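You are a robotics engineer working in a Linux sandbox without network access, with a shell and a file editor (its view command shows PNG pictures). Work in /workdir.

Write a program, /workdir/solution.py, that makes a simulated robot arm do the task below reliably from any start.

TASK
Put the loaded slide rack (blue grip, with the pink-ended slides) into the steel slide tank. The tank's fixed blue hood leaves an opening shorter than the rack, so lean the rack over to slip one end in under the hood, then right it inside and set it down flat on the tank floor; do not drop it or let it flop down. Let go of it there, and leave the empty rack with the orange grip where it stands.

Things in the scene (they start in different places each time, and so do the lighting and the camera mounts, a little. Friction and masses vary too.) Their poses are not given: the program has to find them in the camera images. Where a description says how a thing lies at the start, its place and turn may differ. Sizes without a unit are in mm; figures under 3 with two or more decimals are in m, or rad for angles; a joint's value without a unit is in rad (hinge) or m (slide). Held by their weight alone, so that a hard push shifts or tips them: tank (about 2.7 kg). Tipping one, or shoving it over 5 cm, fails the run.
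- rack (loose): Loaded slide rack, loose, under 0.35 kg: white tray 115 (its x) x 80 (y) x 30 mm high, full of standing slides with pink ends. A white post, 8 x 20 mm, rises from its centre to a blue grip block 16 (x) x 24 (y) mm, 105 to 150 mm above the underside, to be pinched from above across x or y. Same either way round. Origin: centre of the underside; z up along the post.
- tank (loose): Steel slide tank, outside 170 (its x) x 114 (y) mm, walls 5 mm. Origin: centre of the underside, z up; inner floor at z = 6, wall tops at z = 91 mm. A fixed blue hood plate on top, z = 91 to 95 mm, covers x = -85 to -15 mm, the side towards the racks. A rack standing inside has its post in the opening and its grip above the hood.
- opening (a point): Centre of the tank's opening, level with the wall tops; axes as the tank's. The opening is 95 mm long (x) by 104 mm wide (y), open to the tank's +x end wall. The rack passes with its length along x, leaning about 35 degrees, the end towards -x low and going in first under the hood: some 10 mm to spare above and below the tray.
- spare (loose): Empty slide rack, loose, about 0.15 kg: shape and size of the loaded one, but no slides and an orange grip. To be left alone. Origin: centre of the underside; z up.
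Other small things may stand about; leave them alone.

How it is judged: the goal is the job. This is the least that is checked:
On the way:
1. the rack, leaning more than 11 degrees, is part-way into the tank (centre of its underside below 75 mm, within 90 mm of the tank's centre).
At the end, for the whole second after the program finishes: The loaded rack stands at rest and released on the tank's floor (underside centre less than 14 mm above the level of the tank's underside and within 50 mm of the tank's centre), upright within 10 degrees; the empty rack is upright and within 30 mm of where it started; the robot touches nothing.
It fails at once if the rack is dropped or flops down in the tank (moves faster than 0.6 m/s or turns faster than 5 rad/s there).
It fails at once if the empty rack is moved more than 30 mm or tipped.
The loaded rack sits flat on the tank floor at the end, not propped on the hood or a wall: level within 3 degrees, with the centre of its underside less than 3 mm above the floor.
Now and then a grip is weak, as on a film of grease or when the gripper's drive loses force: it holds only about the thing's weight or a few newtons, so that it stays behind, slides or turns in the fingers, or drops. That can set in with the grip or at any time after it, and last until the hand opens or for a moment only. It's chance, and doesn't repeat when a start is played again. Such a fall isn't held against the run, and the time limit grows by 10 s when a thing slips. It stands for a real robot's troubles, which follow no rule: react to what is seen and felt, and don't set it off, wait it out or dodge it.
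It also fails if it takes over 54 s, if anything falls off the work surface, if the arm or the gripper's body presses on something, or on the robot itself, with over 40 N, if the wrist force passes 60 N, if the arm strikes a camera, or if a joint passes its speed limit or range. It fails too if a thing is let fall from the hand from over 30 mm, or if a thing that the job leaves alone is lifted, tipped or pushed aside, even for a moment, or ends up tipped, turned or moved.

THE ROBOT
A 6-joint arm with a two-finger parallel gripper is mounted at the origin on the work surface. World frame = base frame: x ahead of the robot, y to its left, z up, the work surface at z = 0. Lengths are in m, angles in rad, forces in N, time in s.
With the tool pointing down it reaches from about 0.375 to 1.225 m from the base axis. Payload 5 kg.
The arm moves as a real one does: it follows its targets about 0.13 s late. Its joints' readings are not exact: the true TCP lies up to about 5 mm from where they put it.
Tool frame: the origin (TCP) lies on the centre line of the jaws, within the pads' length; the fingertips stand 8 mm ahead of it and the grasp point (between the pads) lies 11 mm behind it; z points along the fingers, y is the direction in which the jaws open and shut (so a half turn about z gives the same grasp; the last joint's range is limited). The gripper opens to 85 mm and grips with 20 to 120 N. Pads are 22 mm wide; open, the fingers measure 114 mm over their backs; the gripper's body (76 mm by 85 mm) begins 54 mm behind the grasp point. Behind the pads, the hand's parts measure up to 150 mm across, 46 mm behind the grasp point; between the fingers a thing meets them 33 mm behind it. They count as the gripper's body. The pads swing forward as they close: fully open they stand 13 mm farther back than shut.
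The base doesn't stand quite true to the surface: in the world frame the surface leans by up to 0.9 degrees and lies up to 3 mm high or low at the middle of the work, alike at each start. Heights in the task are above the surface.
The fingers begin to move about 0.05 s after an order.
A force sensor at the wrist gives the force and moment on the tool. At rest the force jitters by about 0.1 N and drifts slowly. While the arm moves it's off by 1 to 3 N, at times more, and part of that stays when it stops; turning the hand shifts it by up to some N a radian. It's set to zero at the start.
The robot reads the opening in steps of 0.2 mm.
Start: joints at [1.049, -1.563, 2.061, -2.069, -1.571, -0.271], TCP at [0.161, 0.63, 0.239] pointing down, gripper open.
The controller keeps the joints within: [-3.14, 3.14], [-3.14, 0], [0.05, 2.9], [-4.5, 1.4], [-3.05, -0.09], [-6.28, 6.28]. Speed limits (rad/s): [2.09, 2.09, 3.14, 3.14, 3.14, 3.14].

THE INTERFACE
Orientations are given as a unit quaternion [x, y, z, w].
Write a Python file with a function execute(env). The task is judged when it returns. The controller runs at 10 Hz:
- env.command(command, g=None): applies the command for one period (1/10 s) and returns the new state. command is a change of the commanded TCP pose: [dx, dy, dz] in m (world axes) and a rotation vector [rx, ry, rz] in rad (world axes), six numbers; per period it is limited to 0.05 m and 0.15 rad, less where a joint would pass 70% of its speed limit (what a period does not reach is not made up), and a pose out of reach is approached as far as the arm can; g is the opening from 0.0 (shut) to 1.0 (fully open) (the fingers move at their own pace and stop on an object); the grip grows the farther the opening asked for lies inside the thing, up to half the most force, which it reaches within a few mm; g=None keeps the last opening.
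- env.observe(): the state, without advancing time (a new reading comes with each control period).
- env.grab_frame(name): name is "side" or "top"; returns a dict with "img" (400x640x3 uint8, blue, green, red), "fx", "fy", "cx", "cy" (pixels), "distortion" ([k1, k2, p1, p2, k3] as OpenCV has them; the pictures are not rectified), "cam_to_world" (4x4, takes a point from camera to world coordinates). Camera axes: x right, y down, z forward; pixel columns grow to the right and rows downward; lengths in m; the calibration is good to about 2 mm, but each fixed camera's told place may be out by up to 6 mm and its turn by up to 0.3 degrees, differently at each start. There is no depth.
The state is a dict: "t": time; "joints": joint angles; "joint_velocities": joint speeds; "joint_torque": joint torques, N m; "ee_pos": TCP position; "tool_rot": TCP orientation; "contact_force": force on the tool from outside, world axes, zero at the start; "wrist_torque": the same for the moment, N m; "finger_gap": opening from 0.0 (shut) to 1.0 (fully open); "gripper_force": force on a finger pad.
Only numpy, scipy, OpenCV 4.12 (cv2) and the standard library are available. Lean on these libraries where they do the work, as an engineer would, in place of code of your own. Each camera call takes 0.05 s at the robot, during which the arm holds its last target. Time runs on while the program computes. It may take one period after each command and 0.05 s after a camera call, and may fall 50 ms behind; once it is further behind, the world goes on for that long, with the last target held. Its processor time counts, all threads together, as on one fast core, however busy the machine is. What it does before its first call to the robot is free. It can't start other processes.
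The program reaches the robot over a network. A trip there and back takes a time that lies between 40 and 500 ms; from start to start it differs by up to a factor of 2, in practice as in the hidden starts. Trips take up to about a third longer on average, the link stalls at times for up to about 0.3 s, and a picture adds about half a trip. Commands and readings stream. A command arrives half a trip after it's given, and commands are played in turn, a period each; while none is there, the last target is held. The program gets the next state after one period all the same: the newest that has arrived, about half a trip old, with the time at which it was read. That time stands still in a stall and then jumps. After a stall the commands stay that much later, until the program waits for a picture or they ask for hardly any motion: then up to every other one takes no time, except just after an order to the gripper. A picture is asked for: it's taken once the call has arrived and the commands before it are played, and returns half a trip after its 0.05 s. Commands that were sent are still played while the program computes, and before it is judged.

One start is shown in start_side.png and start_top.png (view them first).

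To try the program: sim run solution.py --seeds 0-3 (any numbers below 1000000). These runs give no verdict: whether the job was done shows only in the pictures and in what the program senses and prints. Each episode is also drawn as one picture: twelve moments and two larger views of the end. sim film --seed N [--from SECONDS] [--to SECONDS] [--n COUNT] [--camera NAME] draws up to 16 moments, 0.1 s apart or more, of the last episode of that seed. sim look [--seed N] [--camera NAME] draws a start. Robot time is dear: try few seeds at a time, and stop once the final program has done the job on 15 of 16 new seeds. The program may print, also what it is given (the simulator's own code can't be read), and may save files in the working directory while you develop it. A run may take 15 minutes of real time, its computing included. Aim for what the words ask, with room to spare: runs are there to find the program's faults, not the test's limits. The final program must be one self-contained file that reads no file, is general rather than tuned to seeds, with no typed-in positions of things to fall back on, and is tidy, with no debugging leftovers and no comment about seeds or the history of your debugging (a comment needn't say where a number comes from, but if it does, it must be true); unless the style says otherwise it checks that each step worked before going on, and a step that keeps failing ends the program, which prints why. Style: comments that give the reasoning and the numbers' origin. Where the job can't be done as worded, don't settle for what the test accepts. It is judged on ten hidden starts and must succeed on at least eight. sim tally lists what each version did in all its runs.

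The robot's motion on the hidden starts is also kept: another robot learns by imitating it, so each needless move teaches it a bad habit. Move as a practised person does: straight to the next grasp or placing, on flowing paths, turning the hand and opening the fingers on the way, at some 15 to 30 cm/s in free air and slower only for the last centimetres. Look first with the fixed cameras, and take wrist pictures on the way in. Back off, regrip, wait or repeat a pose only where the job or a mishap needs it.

View /workdir/start_side.png

View /workdir/start_top.png

```bash
cd /workdir; ls -la; sim --help; sim run --help; sim look --help; sim film --help; nproc; python3 -V
```

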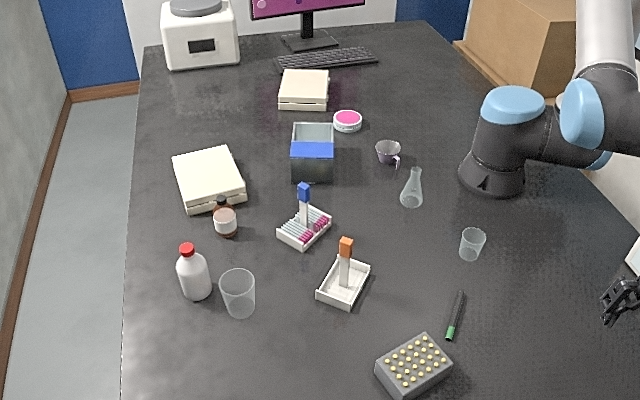

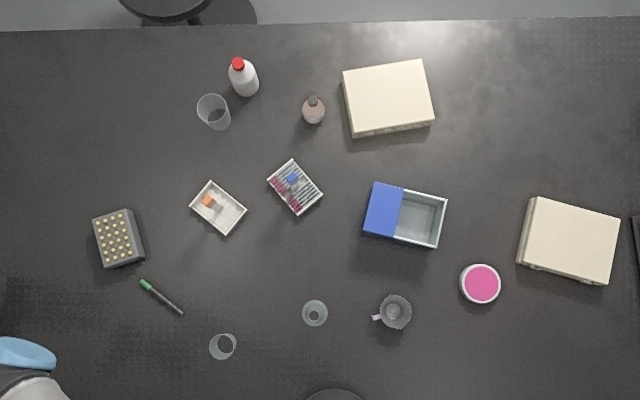

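```text
total 728
drwxr-xr-x  3 agent agent   4096 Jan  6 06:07 .
drwxr-xr-x 23 root  root    4096 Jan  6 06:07 ..
drwxr-xr-x  2 agent agent   4096 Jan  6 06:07 pics
-rw-r--r--  1 agent agent 396589 Jan  1  1970 start_side.png
-rw-r--r--  1 agent agent 333220 Jan  1  1970 start_top.png
usage: sim [-h] {run,look,film,tally} ...

positional arguments:
  {run,look,film,tally}

options:
  -h, --help            show this help message and exit
usage: sim run [-h] [--seeds SEEDS] [--film] program

positional arguments:
  program

options:
  -h, --help     show this help message and exit
  --seeds SEEDS
  --film
usage: sim look [-h] [--seed SEED] [--camera CAMERA]

options:
  -h, --help       show this help message and exit
  --seed SEED
  --camera CAMERA
usage: sim film [-h] [--seed SEED] [--from START] [--to STOP] [--n N]
                [--camera CAMERA]

options:
  -h, --help       show this help message and exit
  --seed SEED
  --from START
  --to STOP
  --n N
  --camera CAMERA
4
Python 3.13.15
```

```bash
cd /workdir; mkdir -p data; cat > grab.py <<'E'
import numpy as np, pickle, time, os
def execute(env):
    s=env.observe()
    d={n:env.grab_frame(n) for n in ("top","side")}
    d['top2']=env.grab_frame('top')
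    d['s']=s
    k=len(os.listdir('/workdir/data'))
    pickle.dump(d,open(f'/workdir/data/{k:03d}.pkl','wb'))
    print(k,s,env.observe()['t'])
    for n in ("top","side"):
        print({a:b for a,b in d[n].items() if a!='img'})
E
sim run grab.py --seeds 0-0; ls data pics; sim look --seed 1; sim tally
```

```text
seed 0: ran (1.71 s)
  peaks (forces smoothed over 0.04 s; joint_speed as a share of its limit): {'wrist_N': 0.02, 'joint_speed': 0.0}
  printed:
    0 {'t': 0.0, 'joints': array([ 1.04896973, -1.56331676,  2.06125815, -2.06878857, -1.57079978,
           -0.27107901]), 'joint_velocities': array([ 0.00023942, -0.00016231, -0.0023633 ,  0.00033139, -0.00256454,
           -0.00026095]), 'joint_torque': array([-4.41327703e-01, -4.15667483e+01, -4.16025980e+01, -4.15087763e+00,
           -7.07278666e-03,  8.76743089e-03]), 'ee_pos': array([0.16132753, 0.62964469, 0.23931912]), 'tool_rot': array([ 7.89977289e-01,  6.13136104e-01,  2.41861661e-05, -8.04506473e-06]), 'contact_force': array([0., 0., 0.]), 'wrist_torque': array([-7.28673700e-05, -1.02526718e-03,  6.20194777e-04]), 'gripper_force': 0.0, 'finger_gap': 1.0011709601873537} 0.3833
    {'fx': 520.6696166527312, 'fy': 520.6696166527312, 'cx': 320.3694284556846, 'cy': 195.7842438356009, 'distortion': array([-0.01036707,  0.        ,  0.        ,  0.        ,  0.        ]), 'cam_to_world': array([[ 0.01101679, -0.98997894,  0.14078468,  0.34855461],
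           [-0.99989593, -0.01221811, -0.00767152,  0.02746516],
           [ 0.00931476, -0.14068551, -0.99001052,  1.23958291],
           [ 0.        ,  0.        ,  0.        ,  1.        ]])}
    {'fx': 476.0429255620886, 'fy': 476.0429255620886, 'cx': 319.756702051379, 'cy': 193.0471957876863, 'distortion': array([-0.1400385,  0.       ,  0.       ,  0.       ,  0.       ]), 'cam_to_world': array([[-0.97084313,  0.15610245, -0.18192208,  0.72660692],
           [ 0.23970475,  0.63943707, -0.73052164,  0.86157   ],
           [ 0.00229151, -0.7528295 , -0.65821159,  0.84373705],
           [ 0.        ,  0.        ,  0.        ,  1.        ]])}
1 run
data:
000.pkl

pics:
picture: /workdir/pics/look_1.png
version 1, grab.py: 1 runs, on seeds 0; peak wrist force 0 N, highest fall 0 mm, largest shift of a thing to be left alone 0 mm
The program as it stands hasn't run.
```

```bash
cd /workdir; sed -i '/print/d;/for n in ("top","side"):$/d' grab.py; sim run grab.py --seeds 1-11 | grep ran; ls data pics
python3 -c "
import pickle,cv2,numpy as np,glob
D=[pickle.load(open(f,'rb')) for f in sorted(glob.glob('data/*.pkl'))]
for n in ('top','side'):
  cv2.imwrite(f'pics/all_{n}.png',np.vstack([np.hstack([D[3*r+c][n]['img'] for c in range(3)]) for r in range(4)]))
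  for d in D: print(n,d[n]['cam_to_world'][:3,3].round(3),round(d[n]['fx']),d[n]['distortion'][0].round(3))
"
```

View /workdir/pics/all_top.png

View /workdir/pics/all_side.png

```text
seed 1: ran (1.71 s)
seed 2: ran (1.71 s)
seed 3: ran (1.67 s)
seed 4: ran (1.71 s)
seed 5: ran (1.75 s)
seed 6: ran (1.64 s)
seed 7: ran (1.63 s)
seed 8: ran (1.7 s)
seed 9: ran (1.63 s)
seed 10: ran (1.63 s)
seed 11: ran (1.74 s)
data:
000.pkl
001.pkl
002.pkl
003.pkl
004.pkl
005.pkl
006.pkl
007.pkl
008.pkl
009.pkl
010.pkl
011.pkl

pics:
look_1.png
top [0.349 0.027 1.24 ] 521 -0.01
top [0.348 0.048 1.221] 521 -0.01
top [0.346 0.019 1.223] 521 -0.01
top [0.365 0.019 1.245] 521 -0.01
top [0.375 0.016 1.256] 521 -0.01
top [0.352 0.027 1.253] 521 -0.01
top [0.343 0.032 1.22 ] 521 -0.01
top [0.333 0.027 1.23 ] 521 -0.01
top [0.348 0.042 1.256] 521 -0.01
top [0.363 0.022 1.238] 521 -0.01
top [0.344 0.02  1.242] 521 -0.01
top [0.359 0.029 1.256] 521 -0.01
side [0.727 0.862 0.844] 476 -0.14
side [0.743 0.859 0.839] 476 -0.14
side [0.728 0.87  0.848] 476 -0.14
side [0.72  0.87  0.838] 476 -0.14
side [0.744 0.872 0.836] 476 -0.14
side [0.733 0.859 0.858] 476 -0.14
side [0.728 0.885 0.83 ] 476 -0.14
side [0.719 0.856 0.838] 476 -0.14
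side [0.751 0.879 0.838] 476 -0.14
side [0.719 0.882 0.842] 476 -0.14
side [0.737 0.885 0.836] 476 -0.14
side [0.743 0.848 0.848] 476 -0.14
```

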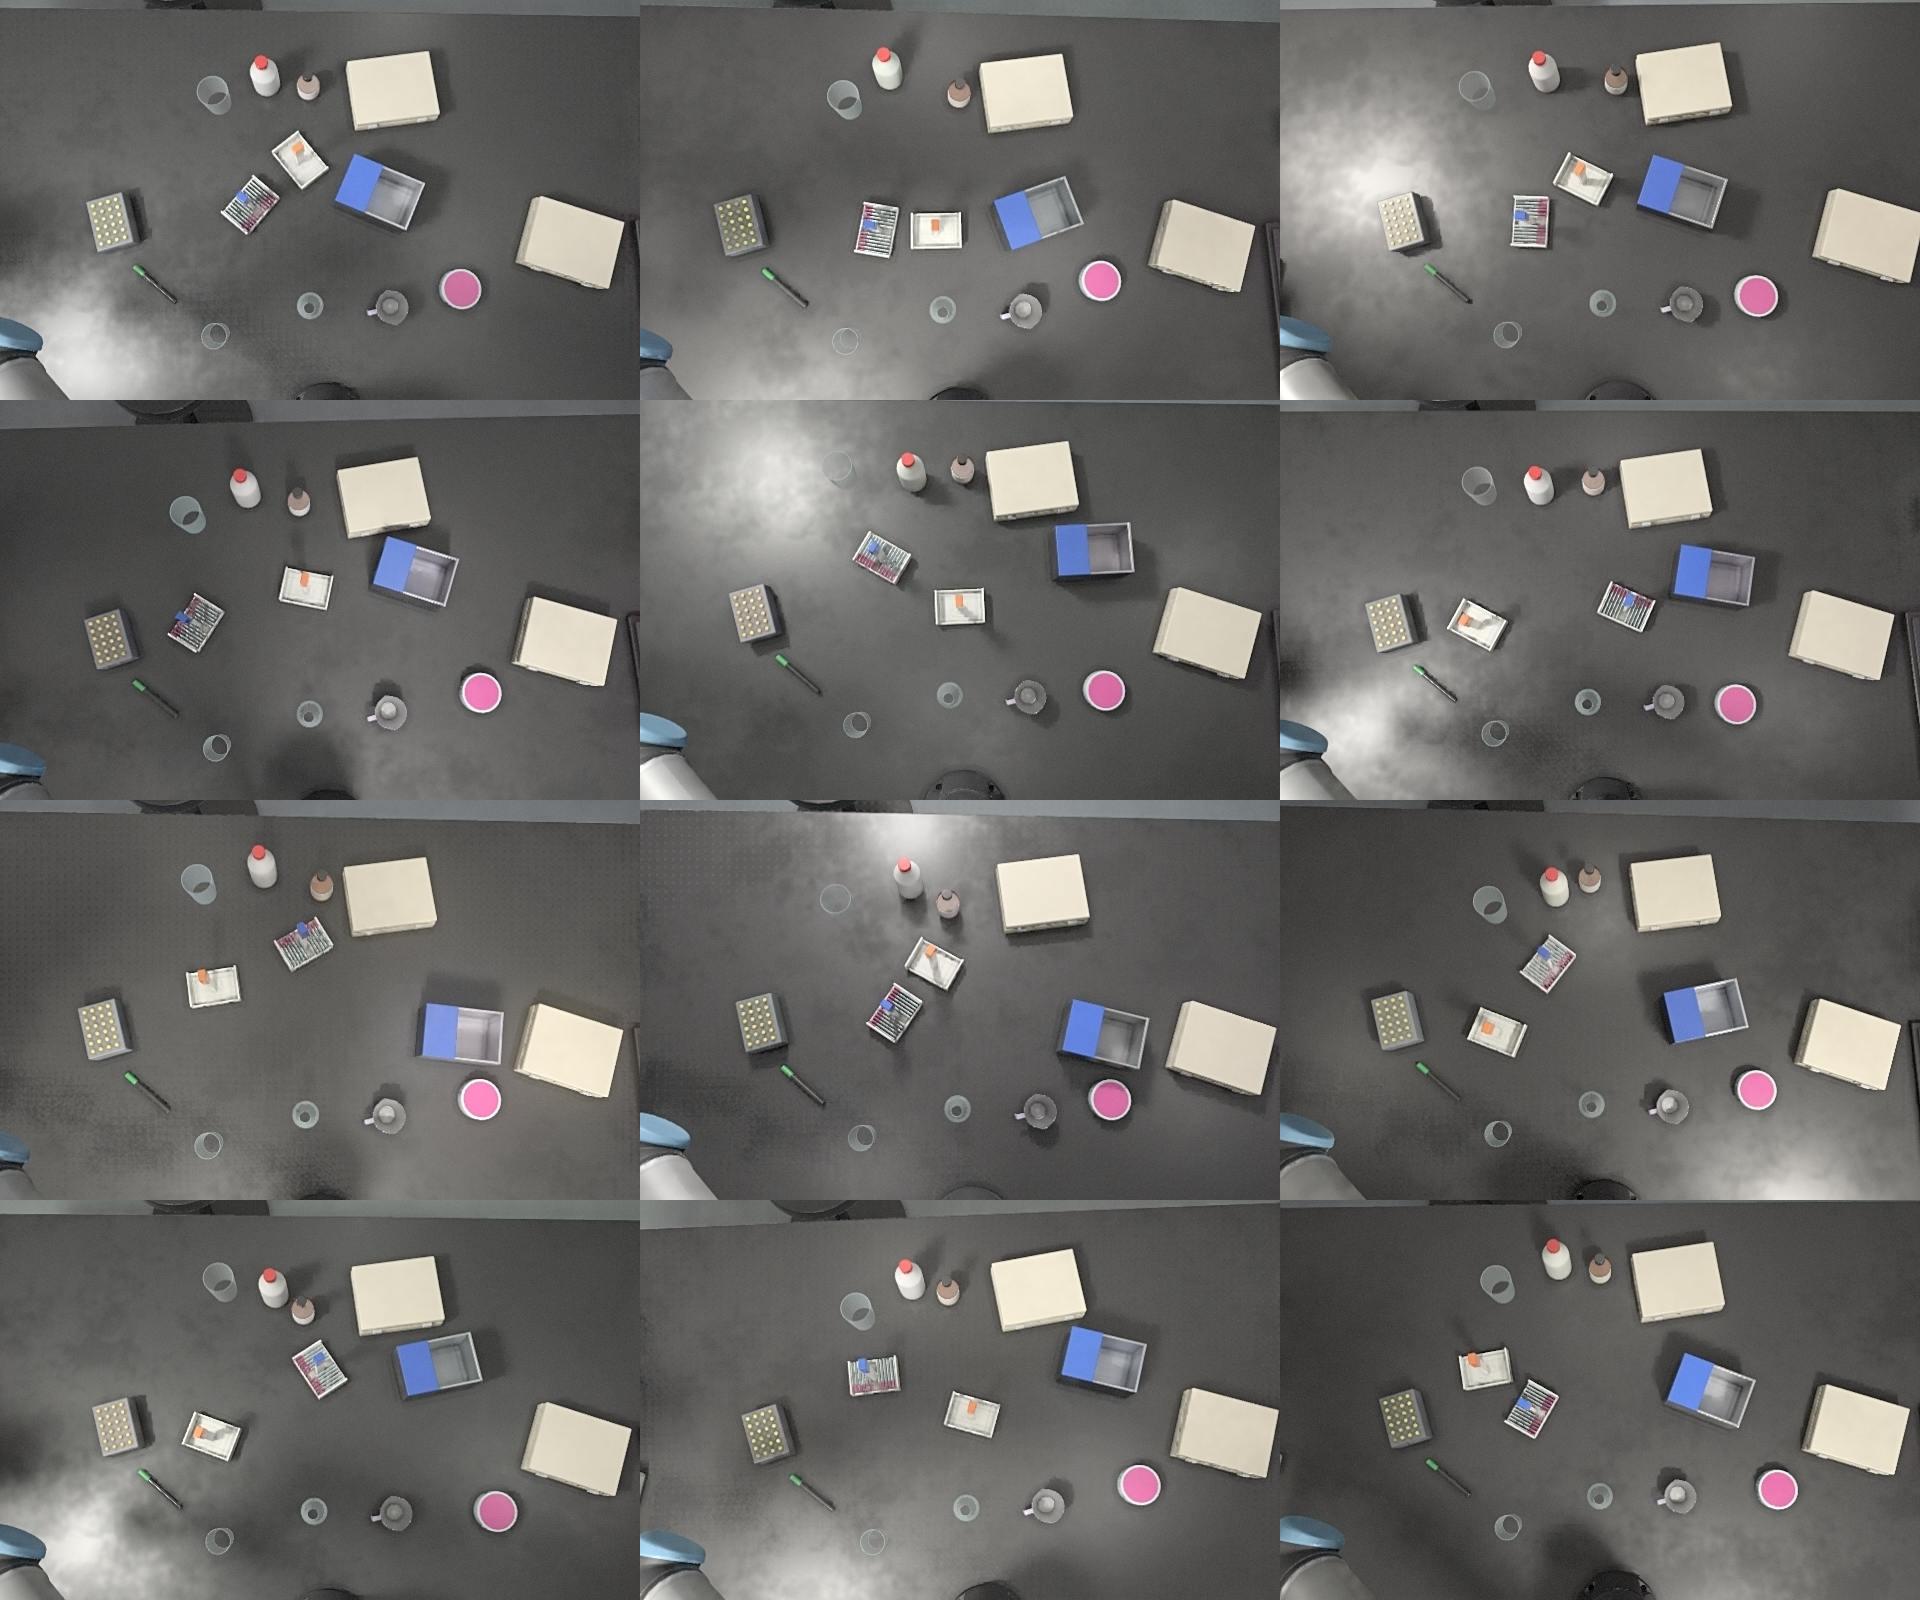

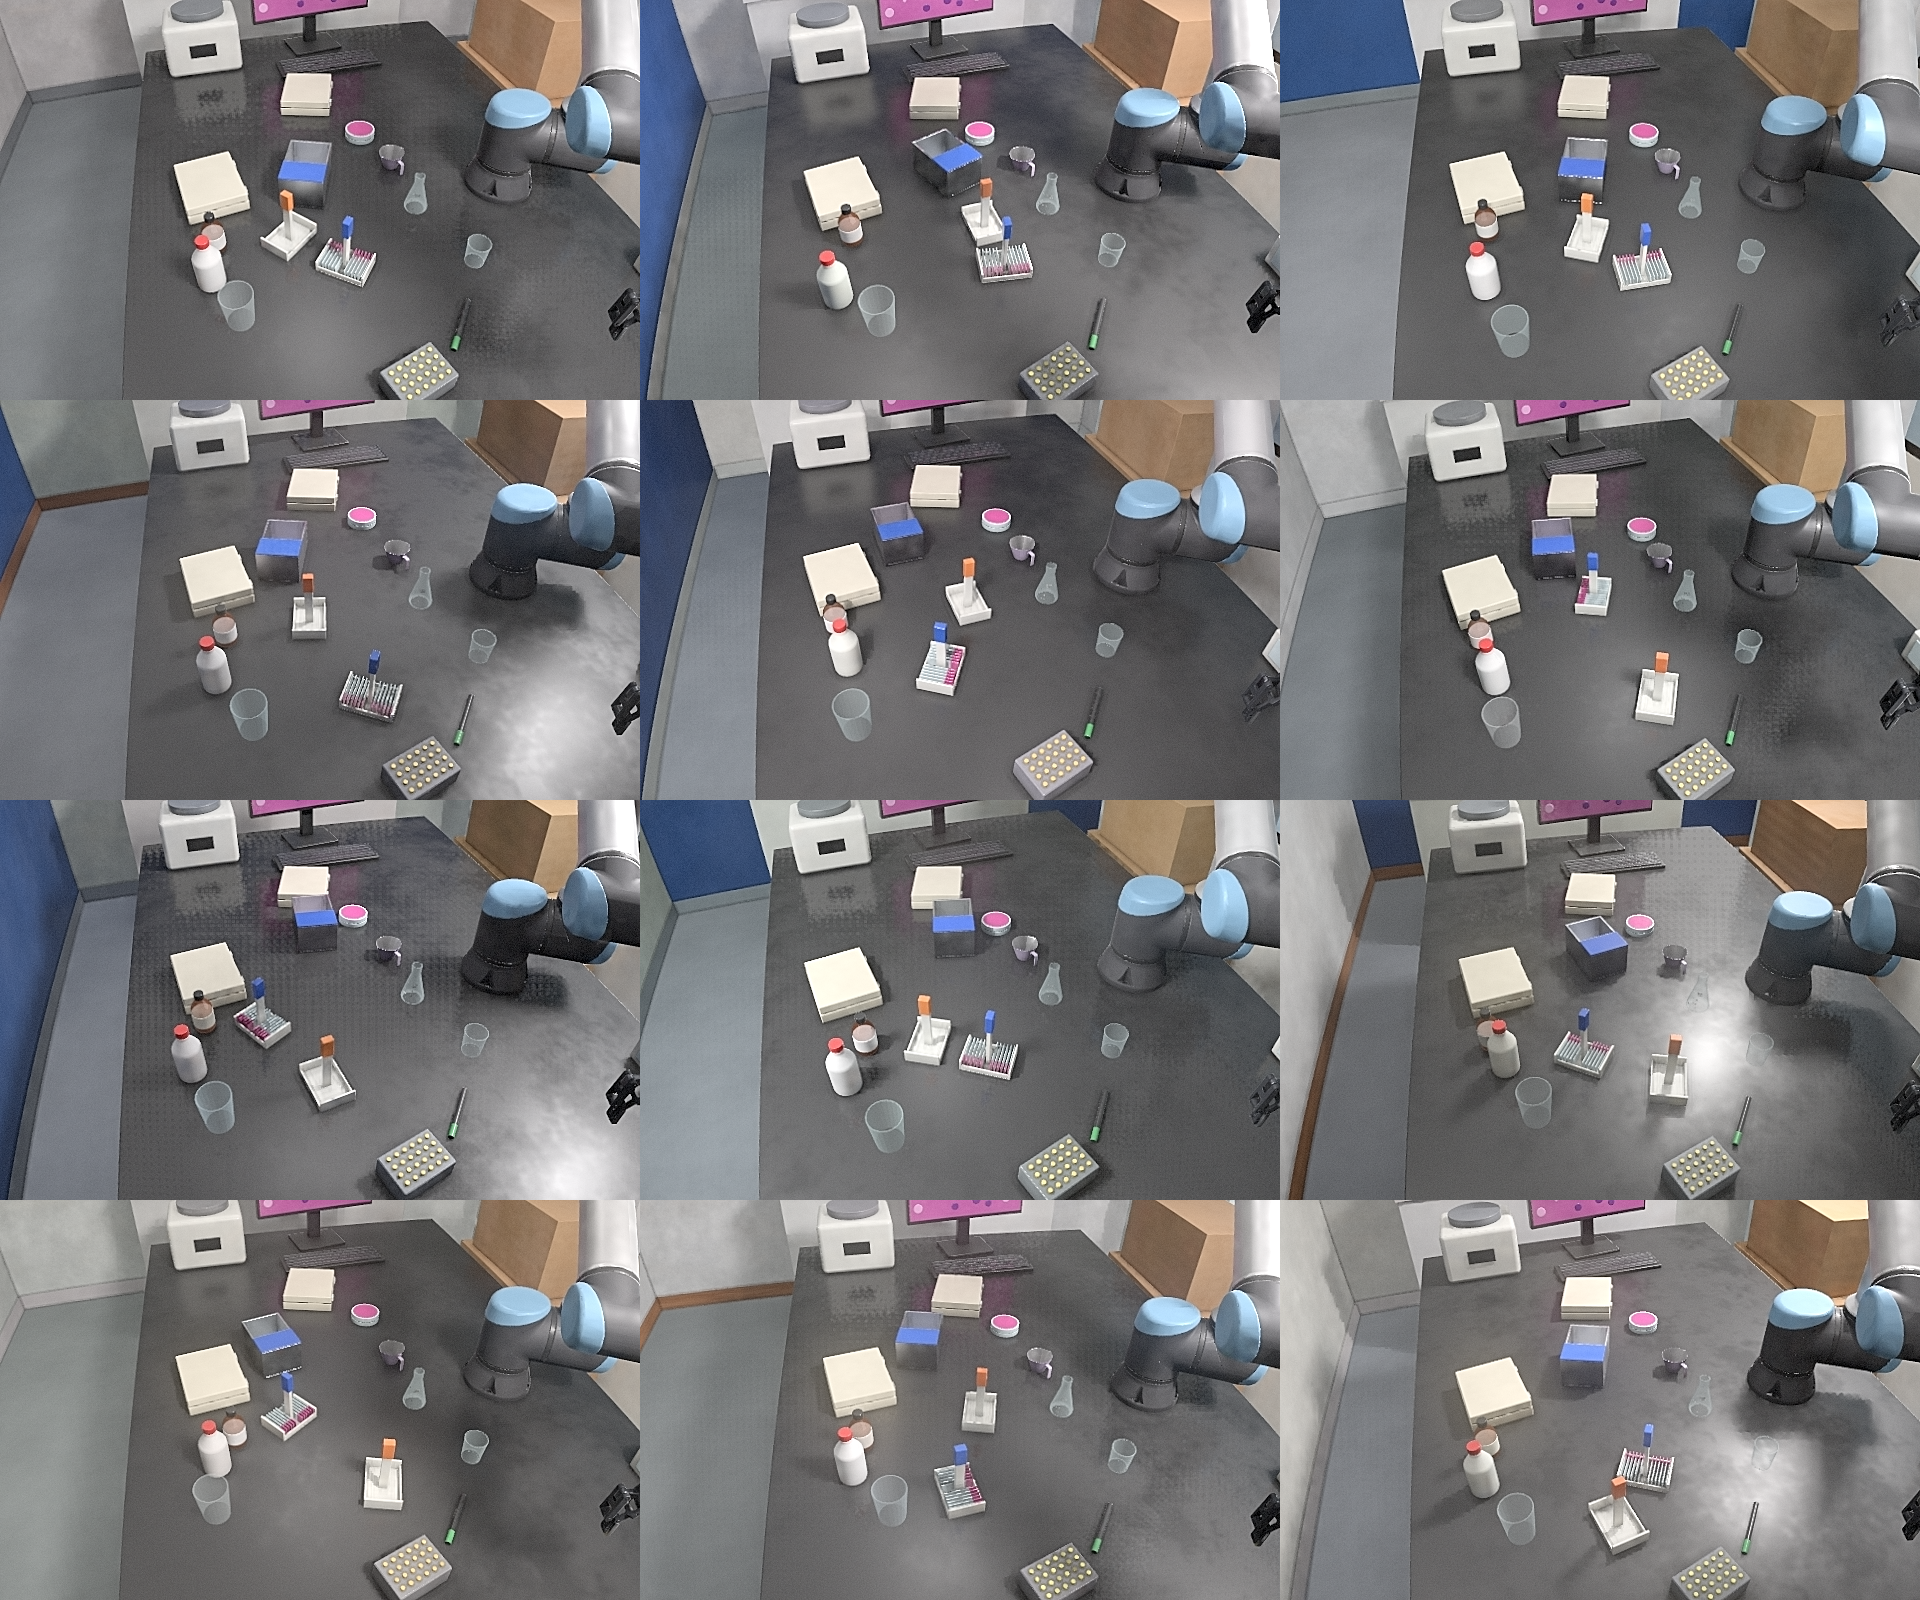

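```bash
cd /workdir; cat > zoom.py <<'E'
import pickle,cv2,numpy as np,glob
D=[pickle.load(open(f,'rb')) for f in sorted(glob.glob('data/*.pkl'))]
def cr(k,n,x,y,r=50,s=5): return cv2.resize(D[k][n]['img'][y-r:y+r,x-r:x+r],None,fx=s,fy=s,interpolation=cv2.INTER_CUBIC)
cv2.imwrite('pics/z.png',np.vstack([np.hstack([cr(0,'top',250,205),cr(0,'top',380,192),cr(0,'side',346,250),cr(0,'side',305,175)]),
np.hstack([cr(4,'top',242,157),cr(4,'top',452,152),cr(4,'side',300,260),cr(4,'side',258,135)]),
np.hstack([cr(9,'top',320,168),cr(9,'top',438,165),cr(3,'side',372,285),cr(1,'side',308,162)])]))
E
python3 zoom.py
```

View /workdir/pics/z.png

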